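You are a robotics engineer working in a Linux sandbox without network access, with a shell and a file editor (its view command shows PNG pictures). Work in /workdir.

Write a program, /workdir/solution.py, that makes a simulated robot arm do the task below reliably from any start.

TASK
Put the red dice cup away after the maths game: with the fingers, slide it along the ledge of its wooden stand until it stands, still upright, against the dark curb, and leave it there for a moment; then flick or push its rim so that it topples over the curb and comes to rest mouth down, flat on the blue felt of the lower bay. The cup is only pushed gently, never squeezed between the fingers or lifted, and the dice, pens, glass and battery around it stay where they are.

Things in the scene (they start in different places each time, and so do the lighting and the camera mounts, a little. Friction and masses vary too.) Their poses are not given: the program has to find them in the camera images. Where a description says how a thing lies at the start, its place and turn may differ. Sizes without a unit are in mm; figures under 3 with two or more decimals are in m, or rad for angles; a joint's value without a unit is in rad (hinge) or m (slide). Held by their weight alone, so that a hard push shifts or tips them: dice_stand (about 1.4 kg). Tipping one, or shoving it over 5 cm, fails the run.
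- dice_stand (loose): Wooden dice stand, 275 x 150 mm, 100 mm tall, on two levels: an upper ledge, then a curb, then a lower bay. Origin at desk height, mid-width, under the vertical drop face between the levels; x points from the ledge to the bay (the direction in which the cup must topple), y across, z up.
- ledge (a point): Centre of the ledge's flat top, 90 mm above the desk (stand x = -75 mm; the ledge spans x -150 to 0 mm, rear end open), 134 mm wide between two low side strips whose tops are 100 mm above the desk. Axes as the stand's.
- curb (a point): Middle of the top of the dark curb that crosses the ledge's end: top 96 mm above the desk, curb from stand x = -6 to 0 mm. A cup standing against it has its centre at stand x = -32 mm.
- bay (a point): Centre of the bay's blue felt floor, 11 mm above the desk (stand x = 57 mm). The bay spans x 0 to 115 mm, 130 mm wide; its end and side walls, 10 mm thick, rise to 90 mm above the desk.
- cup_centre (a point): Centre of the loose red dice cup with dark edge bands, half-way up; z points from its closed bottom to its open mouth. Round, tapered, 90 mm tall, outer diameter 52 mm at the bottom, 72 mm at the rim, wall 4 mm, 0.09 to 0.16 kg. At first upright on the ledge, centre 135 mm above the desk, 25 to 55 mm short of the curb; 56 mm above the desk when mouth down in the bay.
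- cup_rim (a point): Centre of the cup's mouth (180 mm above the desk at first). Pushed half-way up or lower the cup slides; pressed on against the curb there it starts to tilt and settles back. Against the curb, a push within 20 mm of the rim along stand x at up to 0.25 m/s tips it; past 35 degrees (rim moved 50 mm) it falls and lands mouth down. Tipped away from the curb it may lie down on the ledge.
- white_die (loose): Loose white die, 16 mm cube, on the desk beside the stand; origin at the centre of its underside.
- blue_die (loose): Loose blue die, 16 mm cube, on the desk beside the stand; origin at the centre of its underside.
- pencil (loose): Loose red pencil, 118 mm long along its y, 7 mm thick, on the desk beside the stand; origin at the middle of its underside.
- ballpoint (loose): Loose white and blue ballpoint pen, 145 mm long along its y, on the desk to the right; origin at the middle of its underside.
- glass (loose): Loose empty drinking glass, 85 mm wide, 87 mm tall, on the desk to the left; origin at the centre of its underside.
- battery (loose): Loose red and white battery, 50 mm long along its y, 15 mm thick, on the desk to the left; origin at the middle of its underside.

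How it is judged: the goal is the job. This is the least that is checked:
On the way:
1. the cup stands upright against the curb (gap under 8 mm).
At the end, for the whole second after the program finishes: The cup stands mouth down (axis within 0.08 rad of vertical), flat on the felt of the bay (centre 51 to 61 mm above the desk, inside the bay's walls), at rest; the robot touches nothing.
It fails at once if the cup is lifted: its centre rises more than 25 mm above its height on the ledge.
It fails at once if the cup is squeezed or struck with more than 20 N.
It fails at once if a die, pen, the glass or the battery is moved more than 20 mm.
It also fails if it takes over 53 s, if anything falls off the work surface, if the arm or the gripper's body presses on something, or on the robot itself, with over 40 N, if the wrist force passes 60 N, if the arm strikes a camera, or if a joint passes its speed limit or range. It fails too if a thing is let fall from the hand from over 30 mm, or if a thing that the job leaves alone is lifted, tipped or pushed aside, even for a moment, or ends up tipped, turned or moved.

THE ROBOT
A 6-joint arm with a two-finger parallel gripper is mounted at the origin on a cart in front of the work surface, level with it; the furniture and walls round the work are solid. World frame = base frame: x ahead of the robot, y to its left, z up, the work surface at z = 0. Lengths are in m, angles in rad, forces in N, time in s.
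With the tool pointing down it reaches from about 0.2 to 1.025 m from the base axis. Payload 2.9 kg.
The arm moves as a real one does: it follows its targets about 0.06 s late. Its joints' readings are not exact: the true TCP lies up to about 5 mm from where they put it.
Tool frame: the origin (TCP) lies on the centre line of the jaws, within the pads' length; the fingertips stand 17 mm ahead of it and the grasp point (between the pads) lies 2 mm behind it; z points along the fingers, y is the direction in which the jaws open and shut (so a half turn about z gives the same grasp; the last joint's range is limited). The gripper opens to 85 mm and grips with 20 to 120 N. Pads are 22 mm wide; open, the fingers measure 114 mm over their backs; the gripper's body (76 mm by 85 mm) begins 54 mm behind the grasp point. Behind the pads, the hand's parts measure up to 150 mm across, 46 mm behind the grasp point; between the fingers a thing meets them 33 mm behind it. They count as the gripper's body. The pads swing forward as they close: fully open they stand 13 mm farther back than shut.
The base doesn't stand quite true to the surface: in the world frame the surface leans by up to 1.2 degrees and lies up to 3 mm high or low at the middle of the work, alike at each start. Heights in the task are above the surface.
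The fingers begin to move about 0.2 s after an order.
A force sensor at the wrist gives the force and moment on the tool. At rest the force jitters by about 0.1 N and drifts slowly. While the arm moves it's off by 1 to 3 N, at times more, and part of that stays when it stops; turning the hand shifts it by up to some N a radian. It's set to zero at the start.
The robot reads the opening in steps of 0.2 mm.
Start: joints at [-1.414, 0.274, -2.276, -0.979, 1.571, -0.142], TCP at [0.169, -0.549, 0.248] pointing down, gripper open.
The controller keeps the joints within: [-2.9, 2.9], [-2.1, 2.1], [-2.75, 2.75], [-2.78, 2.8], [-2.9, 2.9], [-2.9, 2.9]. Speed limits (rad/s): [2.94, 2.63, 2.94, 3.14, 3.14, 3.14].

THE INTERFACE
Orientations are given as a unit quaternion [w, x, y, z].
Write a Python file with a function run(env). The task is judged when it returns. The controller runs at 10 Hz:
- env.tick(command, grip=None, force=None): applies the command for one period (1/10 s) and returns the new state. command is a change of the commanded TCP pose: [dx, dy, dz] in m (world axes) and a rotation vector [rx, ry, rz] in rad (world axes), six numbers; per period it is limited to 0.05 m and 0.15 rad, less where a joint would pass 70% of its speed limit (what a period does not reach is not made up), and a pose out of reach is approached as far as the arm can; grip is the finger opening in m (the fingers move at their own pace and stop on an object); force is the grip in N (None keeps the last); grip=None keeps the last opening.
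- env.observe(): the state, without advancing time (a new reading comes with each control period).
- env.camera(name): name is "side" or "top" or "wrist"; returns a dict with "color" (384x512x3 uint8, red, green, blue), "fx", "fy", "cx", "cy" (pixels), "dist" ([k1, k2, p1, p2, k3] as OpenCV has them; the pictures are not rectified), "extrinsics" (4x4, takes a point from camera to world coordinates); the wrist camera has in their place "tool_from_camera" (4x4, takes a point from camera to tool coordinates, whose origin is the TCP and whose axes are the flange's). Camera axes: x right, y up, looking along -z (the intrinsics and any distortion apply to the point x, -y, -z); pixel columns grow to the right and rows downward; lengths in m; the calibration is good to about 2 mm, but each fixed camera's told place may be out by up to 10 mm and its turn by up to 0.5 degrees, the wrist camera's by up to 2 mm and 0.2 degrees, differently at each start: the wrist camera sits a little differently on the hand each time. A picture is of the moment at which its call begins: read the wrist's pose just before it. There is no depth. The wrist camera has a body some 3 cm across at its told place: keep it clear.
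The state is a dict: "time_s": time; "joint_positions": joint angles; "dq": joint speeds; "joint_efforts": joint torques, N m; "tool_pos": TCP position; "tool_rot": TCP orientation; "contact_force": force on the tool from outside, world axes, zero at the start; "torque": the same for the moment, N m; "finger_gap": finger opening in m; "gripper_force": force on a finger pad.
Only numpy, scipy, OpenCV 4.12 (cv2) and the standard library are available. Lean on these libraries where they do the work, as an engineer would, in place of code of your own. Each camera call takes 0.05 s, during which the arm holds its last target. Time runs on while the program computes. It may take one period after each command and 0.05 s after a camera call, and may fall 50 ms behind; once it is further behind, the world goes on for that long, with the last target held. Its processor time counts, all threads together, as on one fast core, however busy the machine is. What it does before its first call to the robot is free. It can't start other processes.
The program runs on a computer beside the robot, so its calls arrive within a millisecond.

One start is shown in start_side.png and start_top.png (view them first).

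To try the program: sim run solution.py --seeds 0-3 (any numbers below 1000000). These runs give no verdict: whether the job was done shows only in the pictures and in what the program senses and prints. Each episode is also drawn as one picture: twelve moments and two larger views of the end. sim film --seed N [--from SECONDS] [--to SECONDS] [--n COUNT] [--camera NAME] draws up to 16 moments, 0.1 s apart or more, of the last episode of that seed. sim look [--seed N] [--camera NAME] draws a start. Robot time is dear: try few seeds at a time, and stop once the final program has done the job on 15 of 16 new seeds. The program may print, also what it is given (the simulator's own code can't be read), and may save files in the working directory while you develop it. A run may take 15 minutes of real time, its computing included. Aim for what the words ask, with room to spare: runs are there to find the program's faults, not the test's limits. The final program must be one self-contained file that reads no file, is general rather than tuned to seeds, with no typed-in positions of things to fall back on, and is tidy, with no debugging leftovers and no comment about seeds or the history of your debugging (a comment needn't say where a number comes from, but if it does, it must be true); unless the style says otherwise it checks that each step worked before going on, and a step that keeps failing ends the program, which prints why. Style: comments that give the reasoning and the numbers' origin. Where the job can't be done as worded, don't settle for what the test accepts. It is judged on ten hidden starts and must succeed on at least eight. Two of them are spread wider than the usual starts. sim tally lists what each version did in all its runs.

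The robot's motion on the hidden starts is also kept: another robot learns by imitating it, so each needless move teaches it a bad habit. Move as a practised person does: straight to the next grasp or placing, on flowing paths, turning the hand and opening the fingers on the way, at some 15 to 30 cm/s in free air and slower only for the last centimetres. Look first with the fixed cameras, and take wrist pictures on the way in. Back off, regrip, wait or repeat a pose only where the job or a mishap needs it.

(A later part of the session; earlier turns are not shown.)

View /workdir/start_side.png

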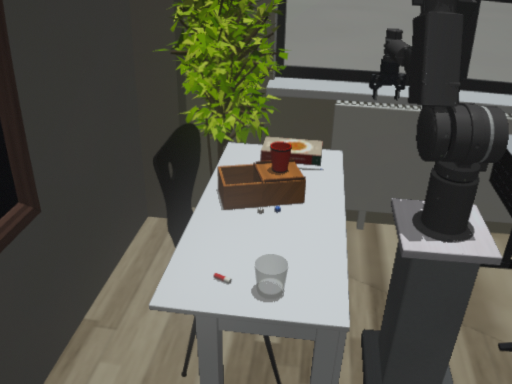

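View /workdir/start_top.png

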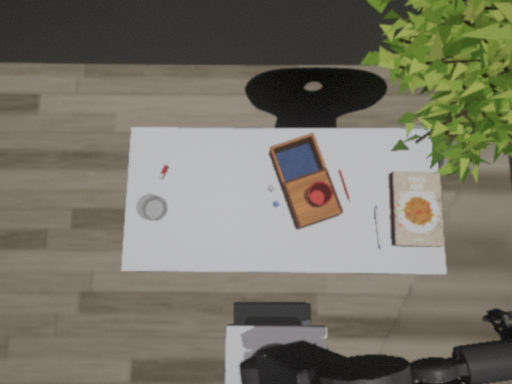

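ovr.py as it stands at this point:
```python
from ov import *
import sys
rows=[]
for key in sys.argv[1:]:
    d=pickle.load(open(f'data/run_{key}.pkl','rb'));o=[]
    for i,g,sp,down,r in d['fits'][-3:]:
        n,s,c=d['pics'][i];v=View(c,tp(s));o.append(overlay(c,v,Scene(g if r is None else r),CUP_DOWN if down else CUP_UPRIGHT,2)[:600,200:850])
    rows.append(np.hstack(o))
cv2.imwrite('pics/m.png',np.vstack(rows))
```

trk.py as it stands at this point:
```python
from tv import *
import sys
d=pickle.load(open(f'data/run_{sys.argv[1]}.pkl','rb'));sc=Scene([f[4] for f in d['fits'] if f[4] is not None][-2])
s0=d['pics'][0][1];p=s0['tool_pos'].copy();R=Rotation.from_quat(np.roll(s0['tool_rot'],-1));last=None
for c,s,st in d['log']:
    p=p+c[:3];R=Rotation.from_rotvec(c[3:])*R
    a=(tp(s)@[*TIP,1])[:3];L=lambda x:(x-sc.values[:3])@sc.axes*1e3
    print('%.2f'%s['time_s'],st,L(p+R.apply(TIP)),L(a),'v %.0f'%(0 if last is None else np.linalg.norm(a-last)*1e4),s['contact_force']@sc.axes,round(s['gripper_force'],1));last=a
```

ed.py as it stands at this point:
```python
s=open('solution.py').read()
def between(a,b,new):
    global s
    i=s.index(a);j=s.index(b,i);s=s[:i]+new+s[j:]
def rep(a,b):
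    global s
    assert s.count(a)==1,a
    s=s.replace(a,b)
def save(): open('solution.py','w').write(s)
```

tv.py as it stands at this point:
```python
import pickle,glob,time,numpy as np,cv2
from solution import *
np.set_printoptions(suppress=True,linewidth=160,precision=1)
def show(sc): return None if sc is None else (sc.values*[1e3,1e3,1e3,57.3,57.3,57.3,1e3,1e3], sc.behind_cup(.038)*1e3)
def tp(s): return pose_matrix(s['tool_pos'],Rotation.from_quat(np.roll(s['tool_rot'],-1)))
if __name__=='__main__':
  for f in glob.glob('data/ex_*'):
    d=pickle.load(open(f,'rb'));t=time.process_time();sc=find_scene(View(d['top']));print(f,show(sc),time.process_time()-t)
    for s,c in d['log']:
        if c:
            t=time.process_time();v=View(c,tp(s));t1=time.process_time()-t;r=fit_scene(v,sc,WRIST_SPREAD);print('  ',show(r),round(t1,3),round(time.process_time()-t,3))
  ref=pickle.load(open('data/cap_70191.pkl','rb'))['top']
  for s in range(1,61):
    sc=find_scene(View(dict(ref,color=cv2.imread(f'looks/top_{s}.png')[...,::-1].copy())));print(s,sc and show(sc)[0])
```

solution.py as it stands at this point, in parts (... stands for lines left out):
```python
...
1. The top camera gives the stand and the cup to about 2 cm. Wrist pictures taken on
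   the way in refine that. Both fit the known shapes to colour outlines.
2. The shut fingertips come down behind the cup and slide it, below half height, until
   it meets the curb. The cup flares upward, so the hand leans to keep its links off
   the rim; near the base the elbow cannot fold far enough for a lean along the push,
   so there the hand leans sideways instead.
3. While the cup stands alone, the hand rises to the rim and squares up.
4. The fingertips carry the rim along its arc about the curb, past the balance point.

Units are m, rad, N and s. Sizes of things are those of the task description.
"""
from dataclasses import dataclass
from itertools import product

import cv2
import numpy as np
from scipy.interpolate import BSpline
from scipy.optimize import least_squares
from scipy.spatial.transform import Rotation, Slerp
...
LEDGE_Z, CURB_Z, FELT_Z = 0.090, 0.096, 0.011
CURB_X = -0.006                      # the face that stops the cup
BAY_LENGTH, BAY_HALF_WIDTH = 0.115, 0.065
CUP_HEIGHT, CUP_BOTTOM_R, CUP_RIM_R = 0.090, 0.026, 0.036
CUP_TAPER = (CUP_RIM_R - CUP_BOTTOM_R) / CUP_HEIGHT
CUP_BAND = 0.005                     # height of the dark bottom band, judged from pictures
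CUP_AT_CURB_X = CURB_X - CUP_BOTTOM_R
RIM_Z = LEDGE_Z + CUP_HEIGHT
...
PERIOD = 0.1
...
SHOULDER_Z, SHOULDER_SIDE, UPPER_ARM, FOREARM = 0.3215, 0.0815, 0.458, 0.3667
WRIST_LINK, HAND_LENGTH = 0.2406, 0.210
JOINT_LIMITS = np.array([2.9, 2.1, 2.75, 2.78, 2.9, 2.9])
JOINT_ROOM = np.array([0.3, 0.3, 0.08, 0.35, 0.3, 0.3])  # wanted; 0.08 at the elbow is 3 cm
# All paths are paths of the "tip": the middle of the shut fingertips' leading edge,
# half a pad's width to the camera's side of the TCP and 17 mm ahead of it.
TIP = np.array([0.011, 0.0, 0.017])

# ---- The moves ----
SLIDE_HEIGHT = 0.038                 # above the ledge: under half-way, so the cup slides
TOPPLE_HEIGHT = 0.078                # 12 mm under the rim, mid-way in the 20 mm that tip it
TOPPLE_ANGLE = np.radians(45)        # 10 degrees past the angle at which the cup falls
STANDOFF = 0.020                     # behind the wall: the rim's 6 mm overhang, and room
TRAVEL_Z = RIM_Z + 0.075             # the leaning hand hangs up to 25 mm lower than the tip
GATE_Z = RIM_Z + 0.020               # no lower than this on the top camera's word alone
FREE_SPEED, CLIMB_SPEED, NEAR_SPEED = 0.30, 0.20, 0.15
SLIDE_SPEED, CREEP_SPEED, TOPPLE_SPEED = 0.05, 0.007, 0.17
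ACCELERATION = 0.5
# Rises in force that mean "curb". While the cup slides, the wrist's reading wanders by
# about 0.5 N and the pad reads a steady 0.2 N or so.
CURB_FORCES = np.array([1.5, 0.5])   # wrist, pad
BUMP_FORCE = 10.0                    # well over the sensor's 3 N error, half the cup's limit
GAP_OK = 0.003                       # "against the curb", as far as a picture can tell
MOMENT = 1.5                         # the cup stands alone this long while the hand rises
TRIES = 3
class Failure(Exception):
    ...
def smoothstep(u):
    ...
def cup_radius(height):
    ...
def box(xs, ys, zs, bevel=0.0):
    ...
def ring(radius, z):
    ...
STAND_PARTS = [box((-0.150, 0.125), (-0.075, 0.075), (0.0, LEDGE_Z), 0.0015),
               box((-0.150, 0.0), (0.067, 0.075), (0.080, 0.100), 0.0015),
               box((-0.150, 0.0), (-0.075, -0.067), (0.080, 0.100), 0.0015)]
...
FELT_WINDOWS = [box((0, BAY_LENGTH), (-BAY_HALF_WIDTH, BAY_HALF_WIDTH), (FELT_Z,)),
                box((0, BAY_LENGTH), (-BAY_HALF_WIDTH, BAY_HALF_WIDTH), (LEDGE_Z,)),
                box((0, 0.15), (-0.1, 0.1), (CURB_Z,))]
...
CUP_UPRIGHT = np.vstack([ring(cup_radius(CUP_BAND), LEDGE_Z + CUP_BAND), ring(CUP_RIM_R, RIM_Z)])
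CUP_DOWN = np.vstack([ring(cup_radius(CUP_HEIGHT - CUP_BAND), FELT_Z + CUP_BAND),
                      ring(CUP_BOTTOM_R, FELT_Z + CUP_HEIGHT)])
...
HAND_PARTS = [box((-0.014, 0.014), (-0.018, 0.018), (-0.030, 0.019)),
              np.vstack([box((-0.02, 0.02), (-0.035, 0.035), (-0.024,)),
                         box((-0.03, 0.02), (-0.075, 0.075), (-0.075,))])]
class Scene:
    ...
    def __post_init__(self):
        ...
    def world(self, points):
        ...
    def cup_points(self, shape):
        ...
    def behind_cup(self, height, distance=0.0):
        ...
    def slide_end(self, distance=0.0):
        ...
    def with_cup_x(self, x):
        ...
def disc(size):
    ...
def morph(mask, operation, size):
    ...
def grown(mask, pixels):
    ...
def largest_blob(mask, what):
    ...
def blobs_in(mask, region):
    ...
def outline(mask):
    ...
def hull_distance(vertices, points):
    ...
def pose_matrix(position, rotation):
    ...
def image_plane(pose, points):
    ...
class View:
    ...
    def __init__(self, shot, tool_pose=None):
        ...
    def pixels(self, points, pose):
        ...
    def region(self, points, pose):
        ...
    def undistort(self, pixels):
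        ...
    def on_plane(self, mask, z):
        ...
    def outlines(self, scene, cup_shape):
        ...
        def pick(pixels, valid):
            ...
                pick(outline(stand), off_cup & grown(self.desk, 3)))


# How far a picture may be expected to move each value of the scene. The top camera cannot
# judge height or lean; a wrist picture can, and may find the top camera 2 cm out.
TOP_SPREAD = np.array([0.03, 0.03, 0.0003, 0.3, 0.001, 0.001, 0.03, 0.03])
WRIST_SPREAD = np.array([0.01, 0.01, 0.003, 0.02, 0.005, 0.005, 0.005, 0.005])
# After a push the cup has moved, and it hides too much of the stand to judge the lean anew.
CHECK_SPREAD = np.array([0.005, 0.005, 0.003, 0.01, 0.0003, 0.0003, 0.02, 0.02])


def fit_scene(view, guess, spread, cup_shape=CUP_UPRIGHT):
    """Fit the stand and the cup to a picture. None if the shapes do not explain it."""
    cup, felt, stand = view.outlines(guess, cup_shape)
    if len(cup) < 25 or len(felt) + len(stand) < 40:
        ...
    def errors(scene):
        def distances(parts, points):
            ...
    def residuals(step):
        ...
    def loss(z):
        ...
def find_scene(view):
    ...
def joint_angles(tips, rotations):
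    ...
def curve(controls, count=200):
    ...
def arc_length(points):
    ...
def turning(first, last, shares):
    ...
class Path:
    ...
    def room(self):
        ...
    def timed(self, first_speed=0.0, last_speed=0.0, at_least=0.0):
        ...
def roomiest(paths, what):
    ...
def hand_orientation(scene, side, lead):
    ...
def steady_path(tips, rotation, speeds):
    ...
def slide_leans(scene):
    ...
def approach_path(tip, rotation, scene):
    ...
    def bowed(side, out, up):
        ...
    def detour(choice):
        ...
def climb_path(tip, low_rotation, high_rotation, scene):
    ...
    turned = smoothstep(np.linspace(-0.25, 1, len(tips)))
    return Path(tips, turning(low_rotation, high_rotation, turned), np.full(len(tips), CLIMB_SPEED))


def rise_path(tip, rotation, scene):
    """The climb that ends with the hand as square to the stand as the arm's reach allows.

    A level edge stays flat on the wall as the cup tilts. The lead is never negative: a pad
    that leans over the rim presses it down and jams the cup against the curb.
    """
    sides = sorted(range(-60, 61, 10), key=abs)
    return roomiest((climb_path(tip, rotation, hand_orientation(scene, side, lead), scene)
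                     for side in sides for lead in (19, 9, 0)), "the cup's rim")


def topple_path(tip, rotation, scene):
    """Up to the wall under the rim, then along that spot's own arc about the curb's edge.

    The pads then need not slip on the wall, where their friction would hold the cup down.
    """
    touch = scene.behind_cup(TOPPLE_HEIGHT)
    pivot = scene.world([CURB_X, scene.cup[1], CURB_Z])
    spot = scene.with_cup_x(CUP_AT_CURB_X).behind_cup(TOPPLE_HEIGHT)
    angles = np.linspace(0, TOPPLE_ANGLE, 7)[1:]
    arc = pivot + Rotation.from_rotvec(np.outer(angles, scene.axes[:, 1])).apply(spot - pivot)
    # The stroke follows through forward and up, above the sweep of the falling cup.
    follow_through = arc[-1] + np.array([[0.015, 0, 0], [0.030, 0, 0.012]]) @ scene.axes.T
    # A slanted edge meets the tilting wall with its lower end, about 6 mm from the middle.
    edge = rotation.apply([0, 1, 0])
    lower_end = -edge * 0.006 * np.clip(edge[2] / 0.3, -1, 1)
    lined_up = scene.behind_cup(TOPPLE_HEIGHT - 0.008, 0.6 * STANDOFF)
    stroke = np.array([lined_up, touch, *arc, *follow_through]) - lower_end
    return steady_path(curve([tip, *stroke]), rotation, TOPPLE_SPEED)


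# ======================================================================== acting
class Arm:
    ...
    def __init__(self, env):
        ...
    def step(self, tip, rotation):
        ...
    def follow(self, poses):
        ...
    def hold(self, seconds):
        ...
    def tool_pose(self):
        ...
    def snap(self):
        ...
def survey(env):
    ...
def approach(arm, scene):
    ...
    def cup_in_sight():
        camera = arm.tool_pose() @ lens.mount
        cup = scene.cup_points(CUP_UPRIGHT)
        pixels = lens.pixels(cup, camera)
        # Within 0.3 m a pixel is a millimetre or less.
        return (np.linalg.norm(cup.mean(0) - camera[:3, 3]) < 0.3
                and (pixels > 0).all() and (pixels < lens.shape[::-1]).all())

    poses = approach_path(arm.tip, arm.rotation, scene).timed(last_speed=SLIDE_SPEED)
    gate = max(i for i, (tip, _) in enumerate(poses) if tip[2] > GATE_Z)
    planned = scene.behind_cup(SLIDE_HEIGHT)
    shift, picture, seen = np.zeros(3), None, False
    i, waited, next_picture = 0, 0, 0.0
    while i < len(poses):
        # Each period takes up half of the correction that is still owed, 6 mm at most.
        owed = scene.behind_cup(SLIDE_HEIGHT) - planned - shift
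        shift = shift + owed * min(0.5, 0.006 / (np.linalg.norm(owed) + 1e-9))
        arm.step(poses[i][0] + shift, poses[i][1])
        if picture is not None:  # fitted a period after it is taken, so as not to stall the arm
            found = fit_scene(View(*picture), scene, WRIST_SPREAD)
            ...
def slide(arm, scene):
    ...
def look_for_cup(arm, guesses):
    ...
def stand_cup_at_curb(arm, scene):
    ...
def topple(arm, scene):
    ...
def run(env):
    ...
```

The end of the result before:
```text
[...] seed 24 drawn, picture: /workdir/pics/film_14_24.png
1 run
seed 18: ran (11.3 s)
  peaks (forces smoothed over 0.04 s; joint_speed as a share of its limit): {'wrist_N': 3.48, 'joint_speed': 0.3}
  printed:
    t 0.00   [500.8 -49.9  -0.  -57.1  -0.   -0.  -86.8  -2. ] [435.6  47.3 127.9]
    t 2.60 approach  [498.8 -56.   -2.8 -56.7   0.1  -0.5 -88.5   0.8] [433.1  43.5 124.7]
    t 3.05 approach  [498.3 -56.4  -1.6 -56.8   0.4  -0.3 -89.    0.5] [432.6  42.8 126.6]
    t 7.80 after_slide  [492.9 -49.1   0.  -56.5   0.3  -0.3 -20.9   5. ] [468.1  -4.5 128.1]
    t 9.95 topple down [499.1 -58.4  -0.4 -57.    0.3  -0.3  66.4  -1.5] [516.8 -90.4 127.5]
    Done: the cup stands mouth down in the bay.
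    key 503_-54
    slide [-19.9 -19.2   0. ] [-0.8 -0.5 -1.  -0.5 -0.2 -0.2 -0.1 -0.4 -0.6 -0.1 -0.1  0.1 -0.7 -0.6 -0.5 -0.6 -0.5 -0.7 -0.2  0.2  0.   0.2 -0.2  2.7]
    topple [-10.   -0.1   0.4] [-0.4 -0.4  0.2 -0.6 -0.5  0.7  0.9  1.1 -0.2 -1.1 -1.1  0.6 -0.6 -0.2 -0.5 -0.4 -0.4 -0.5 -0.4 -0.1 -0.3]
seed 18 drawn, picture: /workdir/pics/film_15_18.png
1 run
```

```bash
cd /workdir; python3 ovr.py 503_-54 499_-115; f=$(sim film --seed 36 --from 6.7 --to 7.8 --n 12 --camera wrist| grep -o '/work.*png'); cp $f pics/a.png; f=$(sim film --seed 24 --from 6.7 --to 7.8 --n 12 --camera wrist| grep -o '/work.*png'); cp $f pics/b.png;  python3 trk.py 499_-115 | grep -E "topple" | head -14;  python3 trk.py 506_-72 | grep -E "topple" | head -14
```

View /workdir/pics/m.png

View /workdir/pics/a.png

View /workdir/pics/b.png

```text
6.55 topple [-83.5  -2.5 157.2] [-85.7  -2.3 155.9] v 18 [ 0.7  1.1 -0.1] 0.0
6.65 topple [-79.6  -1.9 162.3] [-86.2  -0.5 156.6] v 20 [-0.1  1.4 -0.7] 0.0
6.75 topple [-72.   -1.5 169.3] [-80.4  -0.9 162.7] v 85 [-0.5  1.2  0.2] 0.0
6.85 topple [-61.2  -1.5 177. ] [-68.5  -1.8 172.7] v 156 [-0.2  1.2  0.4] 0.0
6.95 topple [-47.6  -1.5 185.1] [-55.   -2.3 181.9] v 163 [-0.6  1.   0.1] 0.1
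7.05 topple [-32.8  -1.5 190.8] [-40.1  -2.7 190.9] v 175 [-0.4  0.9 -0.1] 0.1
7.15 topple [-17.3  -1.5 193.9] [-23.7  -3.1 199.3] v 184 [-0.3  0.4  0.4] 0.0
7.25 topple [ -2.8  -1.5 194.5] [ -8.8  -2.8 201.9] v 151 [0.5 0.7 0.5] 0.0
7.35 topple [  7.6  -1.5 194.4] [  3.3  -2.1 200.1] v 123 [0.4 1.2 0.7] 0.0
7.45 topple [ 15.6  -1.5 196. ] [ 11.7  -1.7 197.2] v 89 [ 1.   1.4 -0.7] 0.0
7.55 topple [ 24.6  -1.5 201.2] [ 19.6  -1.8 198.5] v 80 [0.8 0.8 0.1] 0.0
7.65 topple [ 29.8  -1.5 205. ] [ 28.   -2.3 203.9] v 100 [0.2 1.2 0.8] 0.0
7.75 topple [ 31.5  -1.5 206.4] [ 32.8  -2.6 207.1] v 58 [0.6 0.9 0.9] 0.0
7.85 topple [ 31.5  -1.5 206.4] [ 32.9  -2.3 207.1] v 3 [0.4 1.4 0.3] 0.0
6.55 topple [-83.3  -4.9 157.6] [-84.6  -6.  157.7] v 18 [ 0.5 -1.  -0.4] 0.0
6.65 topple [-78.7  -2.8 161.7] [-85.1  -2.6 157. ] v 35 [ 0.1 -0.6 -1.1] 0.0
6.75 topple [-70.9  -1.5 167.8] [-79.9  -0.6 161.2] v 69 [-0.6 -0.3 -0.6] 0.0
6.85 topple [-60.7  -1.5 175.4] [-68.7  -1.2 169.9] v 142 [-0.2 -0.8 -1.4] 0.0
6.95 topple [-47.2  -1.5 183.5] [-55.9  -2.  179.3] v 159 [-0.4 -1.4  0. ] 0.1
7.05 topple [-32.5  -1.5 189.2] [-41.1  -2.4 188.1] v 172 [ 0.2  0.4 -0. ] 0.1
7.15 topple [-17.   -1.5 192.3] [-24.7  -3.1 196.9] v 186 [ 0.9 -1.7 -0.2] 0.0
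7.25 topple [ -2.5  -1.5 192.8] [ -8.9  -3.3 200.8] v 163 [-0.4 -1.   0.3] 0.0
7.35 topple [  7.9  -1.5 192.8] [  4.1  -2.9 199.8] v 130 [ 0.7 -1.2 -0.4] 0.0
7.45 topple [ 15.9  -1.5 194.4] [ 12.4  -2.1 196.7] v 89 [ 0.4 -1.1 -0.5] 0.0
7.55 topple [ 24.8  -1.5 199.6] [ 18.7  -1.3 196.3] v 64 [ 0.2 -1.2 -0.6] 0.0
7.65 topple [ 30.   -1.5 203.4] [ 27.3  -1.9 201.5] v 100 [ 0.3 -1.   0.3] 0.0
7.75 topple [ 31.7  -1.5 204.8] [ 32.4  -2.5 204.9] v 62 [ 0.5 -0.7 -0.3] 0.0
7.85 topple [ 31.7  -1.5 204.8] [ 32.6  -2.2 204.9] v 4 [ 0.  -0.9 -0.7] 0.0
```

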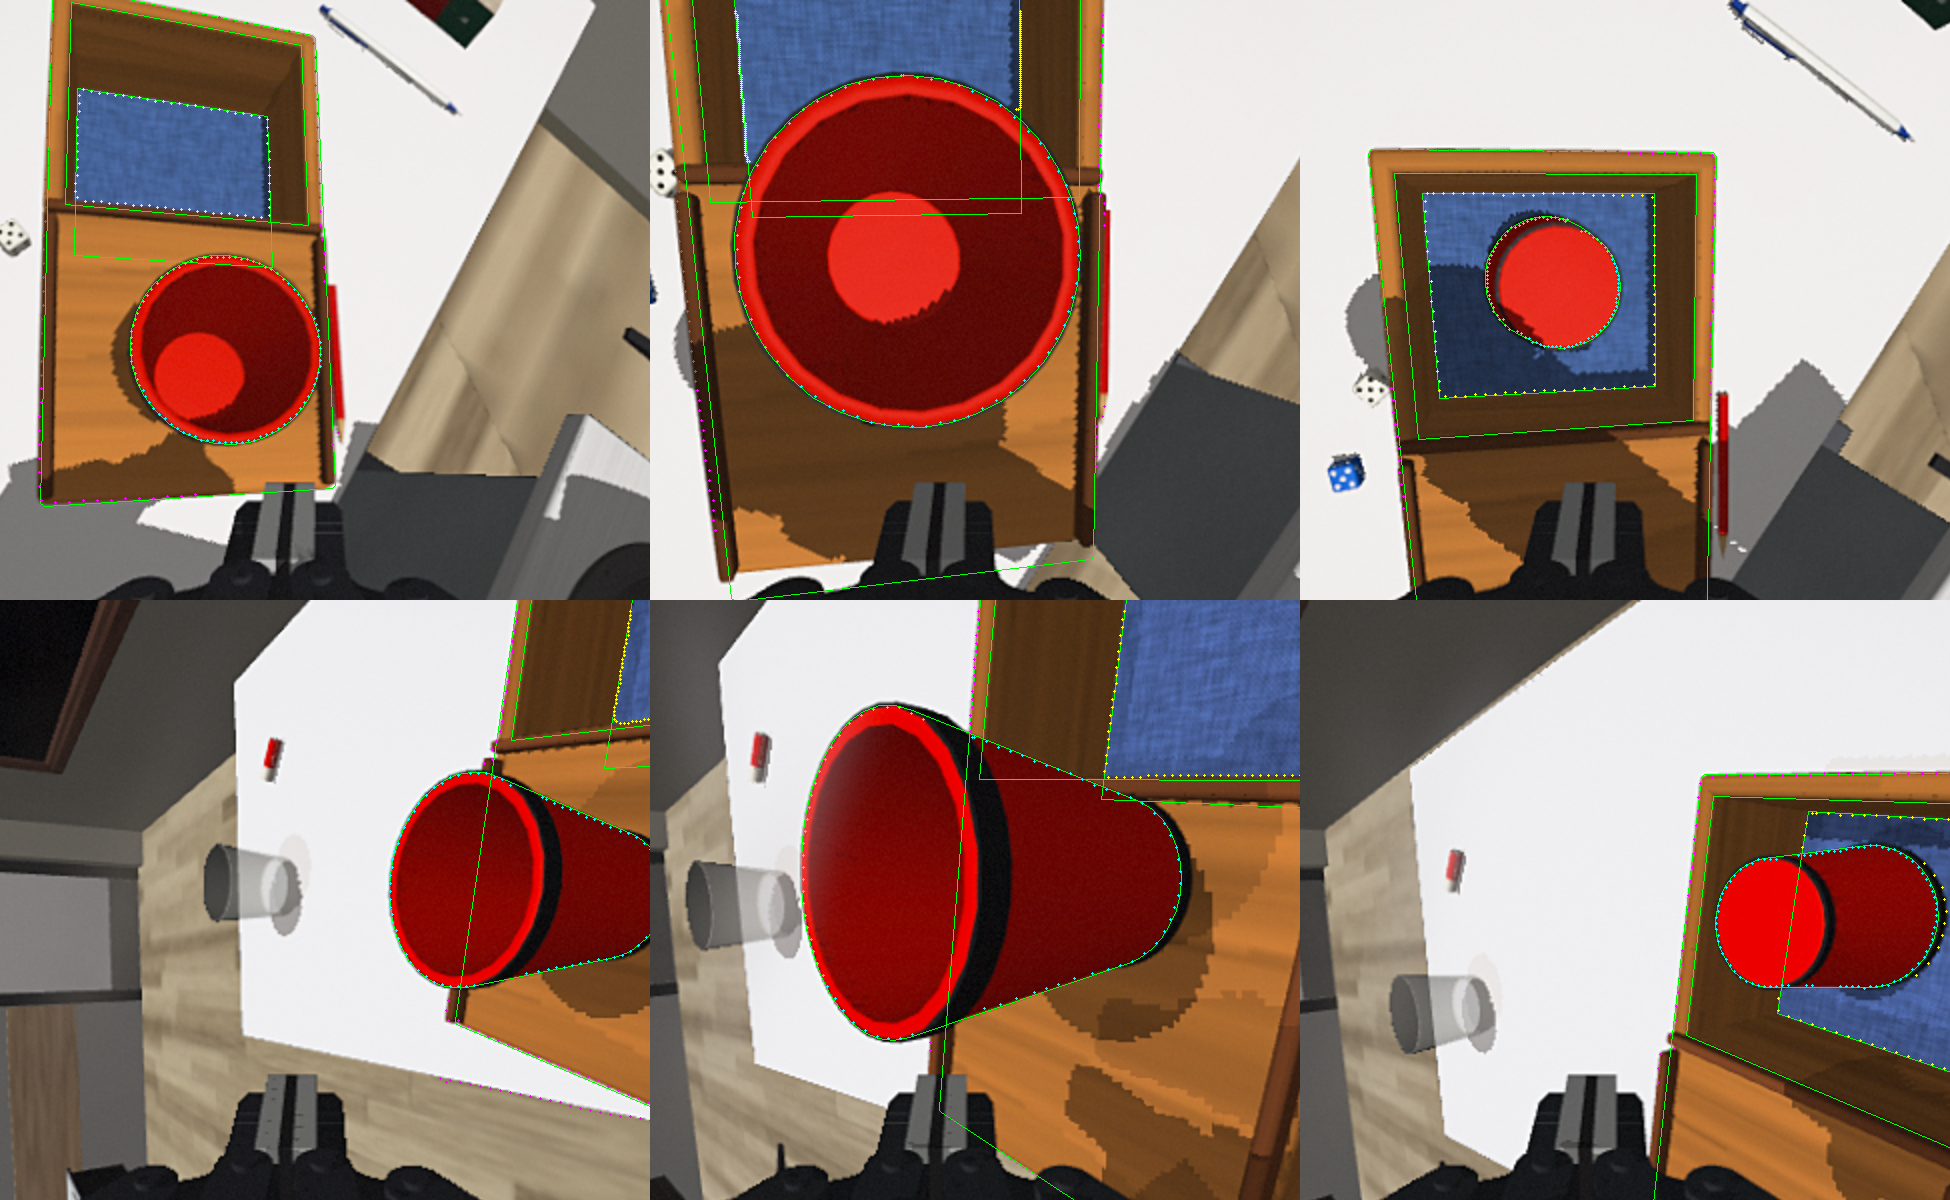

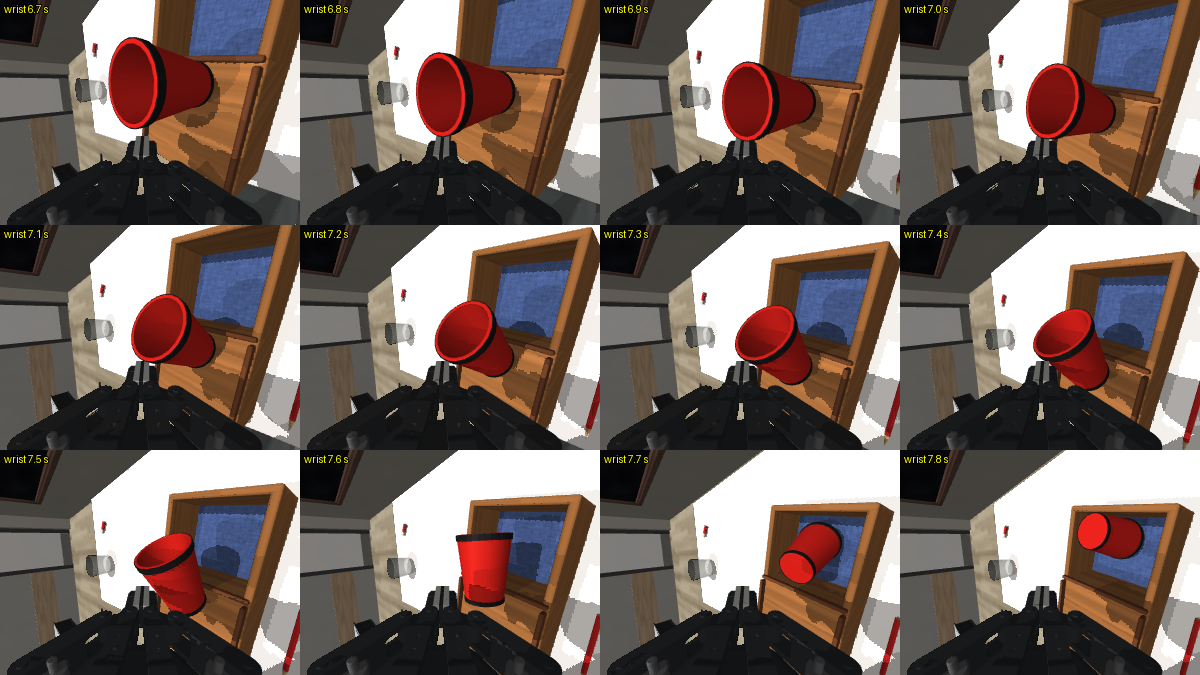

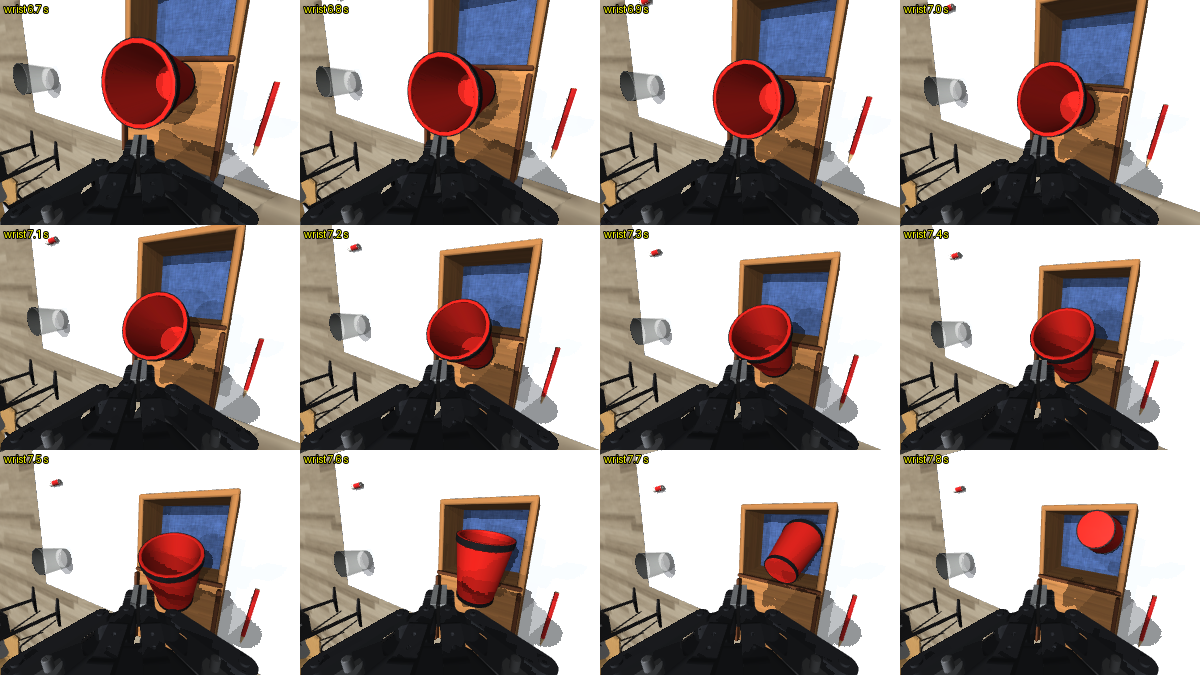

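```bash
cd /workdir; python3 - <<'E'
from ed import *
rep("[0.005, 0.005, 0.003, 0.01, 0.0003","[0.0007, 0.0007, 0.0007, 0.003, 0.0003")
rep("it hides too much of the stand to judge the lean anew.","it hides much of the stand, whose pose is known by then.")
rep("fit_scene(View(*picture), scene, WRIST_SPREAD)","fit_scene(View(*picture), scene, WRIST_SPREAD / (4 if seen else 1))")
rep("0.05, 0.007, 0.17","0.05, 0.007, 0.19")
between("TOPPLE_ANGLE =","STANDOFF =","")
between("def topple_path","\n\n\n# ====",'''def topple_path(tip, rotation, scene):
    """One brisk stroke through the spot under the rim, along the stand's x axis.

    As the cup tilts about the curb, that spot sets off at 40 degrees upward and has risen
    about 20 mm when, 50 mm on, the cup falls. The tip rises with it at first, so that its
    friction does not hold the cup down, but levels off lower, since the arm overshoots
    by up to 8 mm and must stay under the rim. It brakes only well past the balance point:
    a cup that lingers there veers sideways.
    """
    lined_up = scene.behind_cup(TOPPLE_HEIGHT - 0.008, 0.6 * STANDOFF)
    offsets = np.array([[0, 0, 0], [0.015, 0, 0.009], [0.045, 0, 0.013], [0.110, 0, 0.013]])
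    stroke = np.vstack([lined_up, scene.behind_cup(TOPPLE_HEIGHT) + offsets @ scene.axes.T])
    # A slanted edge meets the tilting wall with its lower end, about 6 mm from the middle.
    edge = rotation.apply([0, 1, 0])
    lower_end = -edge * 0.006 * np.clip(edge[2] / 0.5, -1, 1)
    return steady_path(curve([tip, *(stroke - lower_end)]), rotation, TOPPLE_SPEED)''')
rep("The lead is never negative: a pad\n    that leans over the rim presses it down and jams the cup against the curb.","Leaning back gains reach, but only\n    a little is allowed: a pad that leans far over the rim presses it down and jams the cup.")
rep("(19, 9, 0)","(19, 9, 0, -7)")
rep("4. The fingertips carry the rim along its arc about the curb, past the balance point.","4. One stroke just under the rim carries the cup past its balance point on the curb.")
save()
E
python3 - <<'E'
from tv import *
for f in glob.glob('data/run_*'):
    d=pickle.load(open(f,'rb'));i,g,sp,down,r=d['fits'][-2];n,s,c=d['pics'][i]
    print(show(Scene(r))[0],show(fit_scene(View(c,tp(s)),Scene(g),CHECK_SPREAD))[0])
E
cat solution.py harness.py > dev.py; for s in 36 24 57 46 34 7; do sim run dev.py --seeds $s | grep -v -E "drawn|printed|1 run"; done
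```

```text
[531.2  81.2  -0.8   3.3   0.1  -0.2 -31.6  -8.1] [531.2  81.4  -0.9   3.2   0.4  -0.1 -32.   -7.5]
[ 504.7 -108.8   -2.3  -13.6   -0.    -0.3  -32.3   -5.4] [ 504.7 -108.8   -2.3  -13.5   -0.    -0.3  -32.3   -5.4]
[555.2  51.4  -0.2 -17.2   0.   -0.4 -31.4  11.2] [554.3  51.7  -0.5 -17.2   0.1   0.2 -32.   10.9]
[514.8 -79.3  -0.8   1.2   0.4  -0.4 -31.6  -6.7] [514.8 -79.3  -0.8   1.1   0.4  -0.4 -31.6  -6.7]
[605.9  28.3  -3.4 -56.   -0.2   0.  -30.4  -9.3] [606.   28.2  -3.5 -56.   -0.2   0.  -30.4  -9.3]
[658.1  34.2  -1.6  61.6   0.4   0.  -31.6   9.4] [658.3  34.1  -1.7  61.9   0.5  -0.  -31.2   9.8]
[ 594.3 -156.    -1.9  -17.7   -0.3   -0.9  -28.8   -4.6] [ 594.9 -155.7   -1.8  -18.     0.1   -0.6  -30.7   -4.2]
[ 540.4 -107.3   -0.7  -20.9   -0.    -0.2  -32.1   10.4] [ 539.9 -107.2   -0.6  -20.8   -0.5    0.2  -32.3    8.6]
[492.9 -49.1   0.  -56.5   0.3  -0.3 -20.9   5. ] [497.3 -55.7  -0.1 -56.5   0.3  -0.3 -28.7   5. ]
seed 36: ran (9.7 s)
  peaks (forces smoothed over 0.04 s; joint_speed as a share of its limit): {'wrist_N': 5.4, 'joint_speed': 0.3}
    t 0.00   [ 494.1 -112.1    0.   -13.3   -0.     0.   -67.8   -2.2] [398.2 -91.8 128. ]
    t 2.20 approach  [ 505.4 -108.2   -3.7  -13.5    0.4   -0.2  -69.4   -2. ] [407.5 -87.8 124.1]
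    t 2.65 approach  [ 505.4 -108.    -3.1  -13.5    0.3   -0.2  -69.4   -2.8] [407.2 -88.3 124.6]
    t 6.40 after_slide  [ 504.  -108.4   -2.2  -13.     0.3   -0.2  -32.3   -5.2] [ 441.4 -100.1  125.6]
    t 8.35 topple down [ 504.6 -108.3   -2.8  -12.9    0.3   -0.2   59.7   22.1] [537.8 -94.2 125.4]
    Done: the cup stands mouth down in the bay.
    key 499_-115
    slide [60.2 -2.9 -0.2] [-0.1 -0.1  0.4  0.4  0.8  0.3  0.8  0.  -0.2  0.2  0.9  1.5  2.9]
    topple [30.1  6.9 -0.3] [-0.4  0.2  0.4  0.4  1.7  0.7  0.5 -0.4 -0.1 -1.6 -1.1 -0.3  0.1 -0.3 -0.5 -0.4 -0.5 -0.1 -0.3]
seed 24: ran (9.7 s)
  peaks (forces smoothed over 0.04 s; joint_speed as a share of its limit): {'wrist_N': 3.28, 'joint_speed': 0.27}
    t 0.00   [500.9 -68.3   0.    0.9  -0.   -0.  -77.7  -8. ] [393.1 -79.3 128. ]
    t 2.30 approach  [515.1 -79.2  -1.6   1.   -0.2  -0.2 -78.2  -8.8] [406.4 -91.3 126.1]
    t 2.75 approach  [515.2 -79.9  -0.9   0.8   0.   -0.2 -78.7  -8.4] [405.9 -91.4 126.7]
    t 6.40 after_slide  [514.7 -79.   -1.3   0.9   0.   -0.3 -32.1  -8.1] [452.  -88.1 126.4]
    t 8.35 topple down [515.  -79.2  -1.8   1.1   0.   -0.3  60.7  -0.9] [544.9 -79.6 126.3]
    Done: the cup stands mouth down in the bay.
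    key 506_-72
    slide [50.7 -5.   1.4] [-0.  -0.7  0.3  0.4  0.6  0.6  0.6 -0.2  0.6  0.2  0.1  3.8]
    topple [20.   6.9 -0.2] [-0.5 -0.   0.4  0.2  0.6  0.1 -0.8  0.5 -0.6 -0.7 -1.  -0.4  0.1 -0.1 -0.2 -0.1 -0.  -0.1 -0.2]
seed 57: ran (10.75 s)
  peaks (forces smoothed over 0.04 s; joint_speed as a share of its limit): {'wrist_N': 4.01, 'joint_speed': 0.31}
    t 0.00   [528.5  39.6   0.  -21.9   0.   -0.  -89.4 -16.1] [409.9  64.2 128. ]
    t 3.00 approach  [526.5  41.8  -0.7 -22.2  -0.1   0.  -89.3 -18.4] [407.3  64.5 127.3]
    t 7.45 after_slide  [528.   39.3  -0.4 -21.3  -0.1   0.  -32.   -4.9] [468.3  57.6 127.6]
    t 9.40 topple down [528.2  38.9  -0.3 -21.6  -0.1   0.   63.4 -22.7] [550.7   5.8 127.8]
    Done: the cup stands mouth down in the bay.
    key 532_31
    slide [-47.6 -14.6   6.9] [-0.6 -1.5 -0.6 -0.7 -0.2  0.5 -0.8 -0.5 -0.6 -0.9 -0.6 -0.4 -0.9 -1.5 -1.1 -0.6 -0.6 -0.8  1.7]
    topple [-10.    6.9  -0.2] [-1.  -0.5 -1.2 -1.6 -1.   0.6 -0.9 -0.1 -0.9 -1.4 -1.3 -1.5 -0.8 -0.9 -0.9 -0.8 -0.7 -0.8 -0.6]
seed 46: ran (10.1 s)
  peaks (forces smoothed over 0.04 s; joint_speed as a share of its limit): {'wrist_N': 3.76, 'joint_speed': 0.34}
    t 0.00   [ 552.9 -124.5    0.    17.1   -0.    -0.   -88.3  -12.4] [ 444.4 -174.4  128. ]
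    t 2.30 approach  [ 555.4 -118.6   -0.4   17.1    0.3   -0.3  -88.3  -12.5] [ 446.2 -169.3  126.7]
    t 2.75 approach  [ 555.4 -118.4   -0.1   17.3    0.3   -0.4  -88.4  -12.6] [ 446.3 -169.6  126.9]
    t 6.80 after_slide  [ 554.3 -117.9   -1.1   17.3    0.3   -0.4  -31.4   -7.5] [ 496.8 -144.   126.4]
    t 8.75 topple down [ 554.8 -118.1   -1.8   17.2    0.3   -0.4   60.6  -20.9] [ 589.2 -129.6  126.3]
    Done: the cup stands mouth down in the bay.
    key 560_-129
    slide [ 22.9 -16.6   6.4] [ 0.  -0.   0.1  0.9 -0.2  0.3  0.5  0.2  0.2  0.5  0.9  0.1 -0.1  0.2  0.5  0.7  2.4]
    topple [ 0.1 -0.1  0.1] [ 0.1  1.   0.6  0.3  0.7  1.4  0.2  0.2  0.3  0.   0.1 -0.3  0.5  0.5  0.3  0.3  0.3  0.5  0.4]
seed 34: ran (10.9 s)
  peaks (forces smoothed over 0.04 s; joint_speed as a share of its limit): {'wrist_N': 3.84, 'joint_speed': 0.32}
    t 0.00   [530.5  46.2  -0.   20.8   0.    0.  -94.1  14.5] [407.9  19.6 128. ]
    t 2.70 approach  [538.3  55.8  -1.6  20.8  -0.2  -0.2 -94.4  14. ] [415.2  28.6 125.9]
    t 3.15 approach  [538.2  55.8  -1.5  21.   -0.2  -0.2 -94.5  14. ] [415.1  28.3 126.1]
    t 7.60 after_slide  [537.2  56.9  -0.8  20.5  -0.2  -0.2 -32.5   6.6] [475.7  41.6 127. ]
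    t 9.55 topple down [537.7  56.4  -1.2  20.9  -0.2  -0.2  66.9  25.4] [562.4  93.5 126.8]
    Done: the cup stands mouth down in the bay.
    key 533_53
    slide [ 48.4 -12.8  -5.3] [-0.6 -0.8 -0.5 -0.  -0.3  0.3 -0.6 -0.5 -0.4 -0.3 -0.7 -0.5 -0.6 -0.6 -0.9 -0.4 -0.6 -0.3 -0.6 -0.4  1.9]
    topple [10.1  7.   0.1] [-0.1 -0.  -0.4 -0.5  0.3  1.7 -0.2 -0.1  0.  -0.3 -1.  -0.6 -0.  -0.2 -0.1 -0.4 -0.3 -0.4 -0.3]
seed 7: ran (11.15 s)
  peaks (forces smoothed over 0.04 s; joint_speed as a share of its limit): {'wrist_N': 3.12, 'joint_speed': 0.29}
    t 0.00   [551.6 195.5   0.1 -37.7   0.   -0.  -70.5 -10.1] [463.8 246.4 128. ]
    t 3.50 approach  [548.1 196.6  -2.4 -37.1   0.   -0.  -68.7  -6.3] [465.2 251.  125.7]
    t 7.85 after_slide  [548.6 196.5  -1.9 -37.2   0.   -0.  -30.3  -7.9] [495.6 226.7 126.1]
    t 9.80 topple down [548.6 195.5  -1.3 -37.2   0.   -0.   73.7  -5.5] [579.9 164.8 126.7]
    Done: the cup stands mouth down in the bay.
    key 553_191
    slide [ -7.3 -19.9   6.5] [1.3 1.1 1.6 1.3 1.5 0.9 0.8 0.9 1.2 1.3 1.4 1.4 1.5 1.5 1.3 1.3 1.5 2.4]
    topple [  0.3 -19.1   0.6] [1.1 1.7 1.4 1.  1.7 2.  1.3 0.3 0.6 0.3 0.6 0.4 1.  1.  1.  1.  1.  0.9 1. ]
```

```bash
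cd /workdir; f=$(sim film --seed 34 --from 8.0 --to 9.5 --n 16 --camera wrist| grep -o '/work.*png'); cp $f pics/a.png; f=$(sim film --seed 46 --from 7.2 --to 8.7 --n 16 --camera wrist| grep -o '/work.*png'); cp $f pics/b.png;  python3 trk.py 533_53 | grep -E "topple" | head -14;  python3 trk.py 560_-129 | grep -E "topple" | head -14
```

View /workdir/pics/a.png

View /workdir/pics/b.png

```text
7.75 topple [-83.3   4.9 156.5] [-86.4   3.7 156. ] v 19 [ 0.1 -0.2 -0.1] 0.0
7.85 topple [-78.2   7.6 160.3] [-85.4   6.6 155.6] v 30 [ 0.  -0.1 -0.9] 0.0
7.95 topple [-70.2   8.7 166.2] [-78.2   8.6 160.3] v 88 [ 0.4  0.8 -0.8] 0.0
8.05 topple [-59.7   8.7 172.8] [-67.8   8.6 168. ] v 130 [ 0.5  0.1 -0.4] 0.0
8.15 topple [-47.4   8.7 177.5] [-55.7   7.9 175.6] v 143 [-0.3 -0.8  0.3] 0.2
8.25 topple [-30.4   8.7 180. ] [-41.3   7.3 182.1] v 159 [-1.7 -1.  -0.7] 0.1
8.35 topple [-12.2   8.7 180.8] [-22.8   6.5 187.4] v 193 [0.2 0.5 0.7] 0.0
8.45 topple [  6.    8.7 181.2] [ -4.1   6.1 188.2] v 187 [0.1 0.8 0.4] 0.0
8.55 topple [ 22.1   8.7 181.3] [ 13.4   6.3 187.6] v 175 [-0.  -0.2  0.2] 0.0
8.65 topple [ 33.6   8.7 181.4] [ 28.1   6.2 187.5] v 147 [ 0.3 -0.2 -0.3] 0.0
8.75 topple [ 40.4   8.7 181.4] [ 38.    6.6 187.1] v 99 [1.  1.  0.3] 0.0
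8.85 topple [ 42.8   8.7 181.4] [ 42.4   7.3 185.2] v 48 [ 0.6  0.3 -0.2] 0.0
8.95 topple [ 42.8   8.7 181.4] [ 42.8   7.8 183.3] v 20 [ 0.  -0.  -0.4] 0.0
9.05 topple [ 42.8   8.7 181.4] [ 42.8   8.  183. ] v 3 [0.2 0.  0.1] 0.0
6.95 topple [-82.4  -7.  157.8] [-85.2  -6.9 157.9] v 12 [-0.1 -0.7 -0.5] 0.0
7.05 topple [-76.5  -7.4 160.8] [-83.8  -4.9 156.3] v 29 [-1.  -0.6 -1. ] 0.0
7.15 topple [-67.4  -7.5 166.9] [-75.8  -5.7 160. ] v 88 [-0.6 -1.  -0.7] 0.0
7.25 topple [-56.8  -7.5 173.5] [-64.7  -6.7 167.9] v 137 [-0.3 -0.9 -0.2] 0.1
7.35 topple [-43.8  -7.5 177.7] [-52.5  -7.1 175.8] v 146 [-0.7 -0.6  0.7] 0.1
7.45 topple [-26.8  -7.5 179.8] [-38.   -7.2 180.3] v 152 [-1.4  0.   1. ] 0.2
7.55 topple [ -9.   -7.5 180.5] [-19.6  -7.9 185.4] v 191 [-0.2 -0.7  0.3] 0.0
7.65 topple [  8.8  -7.5 180.8] [ -0.9  -8.3 187.9] v 189 [-0.2 -0.6  0. ] 0.0
7.75 topple [ 24.2  -7.5 180.9] [ 16.2  -8.2 187.9] v 171 [-0.3 -0.7  0.4] 0.0
7.85 topple [ 35.1  -7.5 181. ] [ 30.2  -8.2 187.6] v 140 [ 0.  -0.6  1. ] 0.0
7.95 topple [ 41.5  -7.5 181. ] [ 39.3  -8.2 186.2] v 92 [-0.1 -1.3  1. ] 0.0
8.05 topple [ 43.9  -7.5 181. ] [ 43.4  -8.  183.9] v 47 [ 0.3 -0.7 -0.3] 0.0
8.15 topple [ 43.9  -7.5 181. ] [ 43.9  -7.7 182.3] v 18 [-0.5 -0.8 -0.3] 0.0
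8.25 topple [ 43.9  -7.5 181. ] [ 43.9  -7.7 182.1] v 2 [-0.5 -0.7  0.2] 0.0
```

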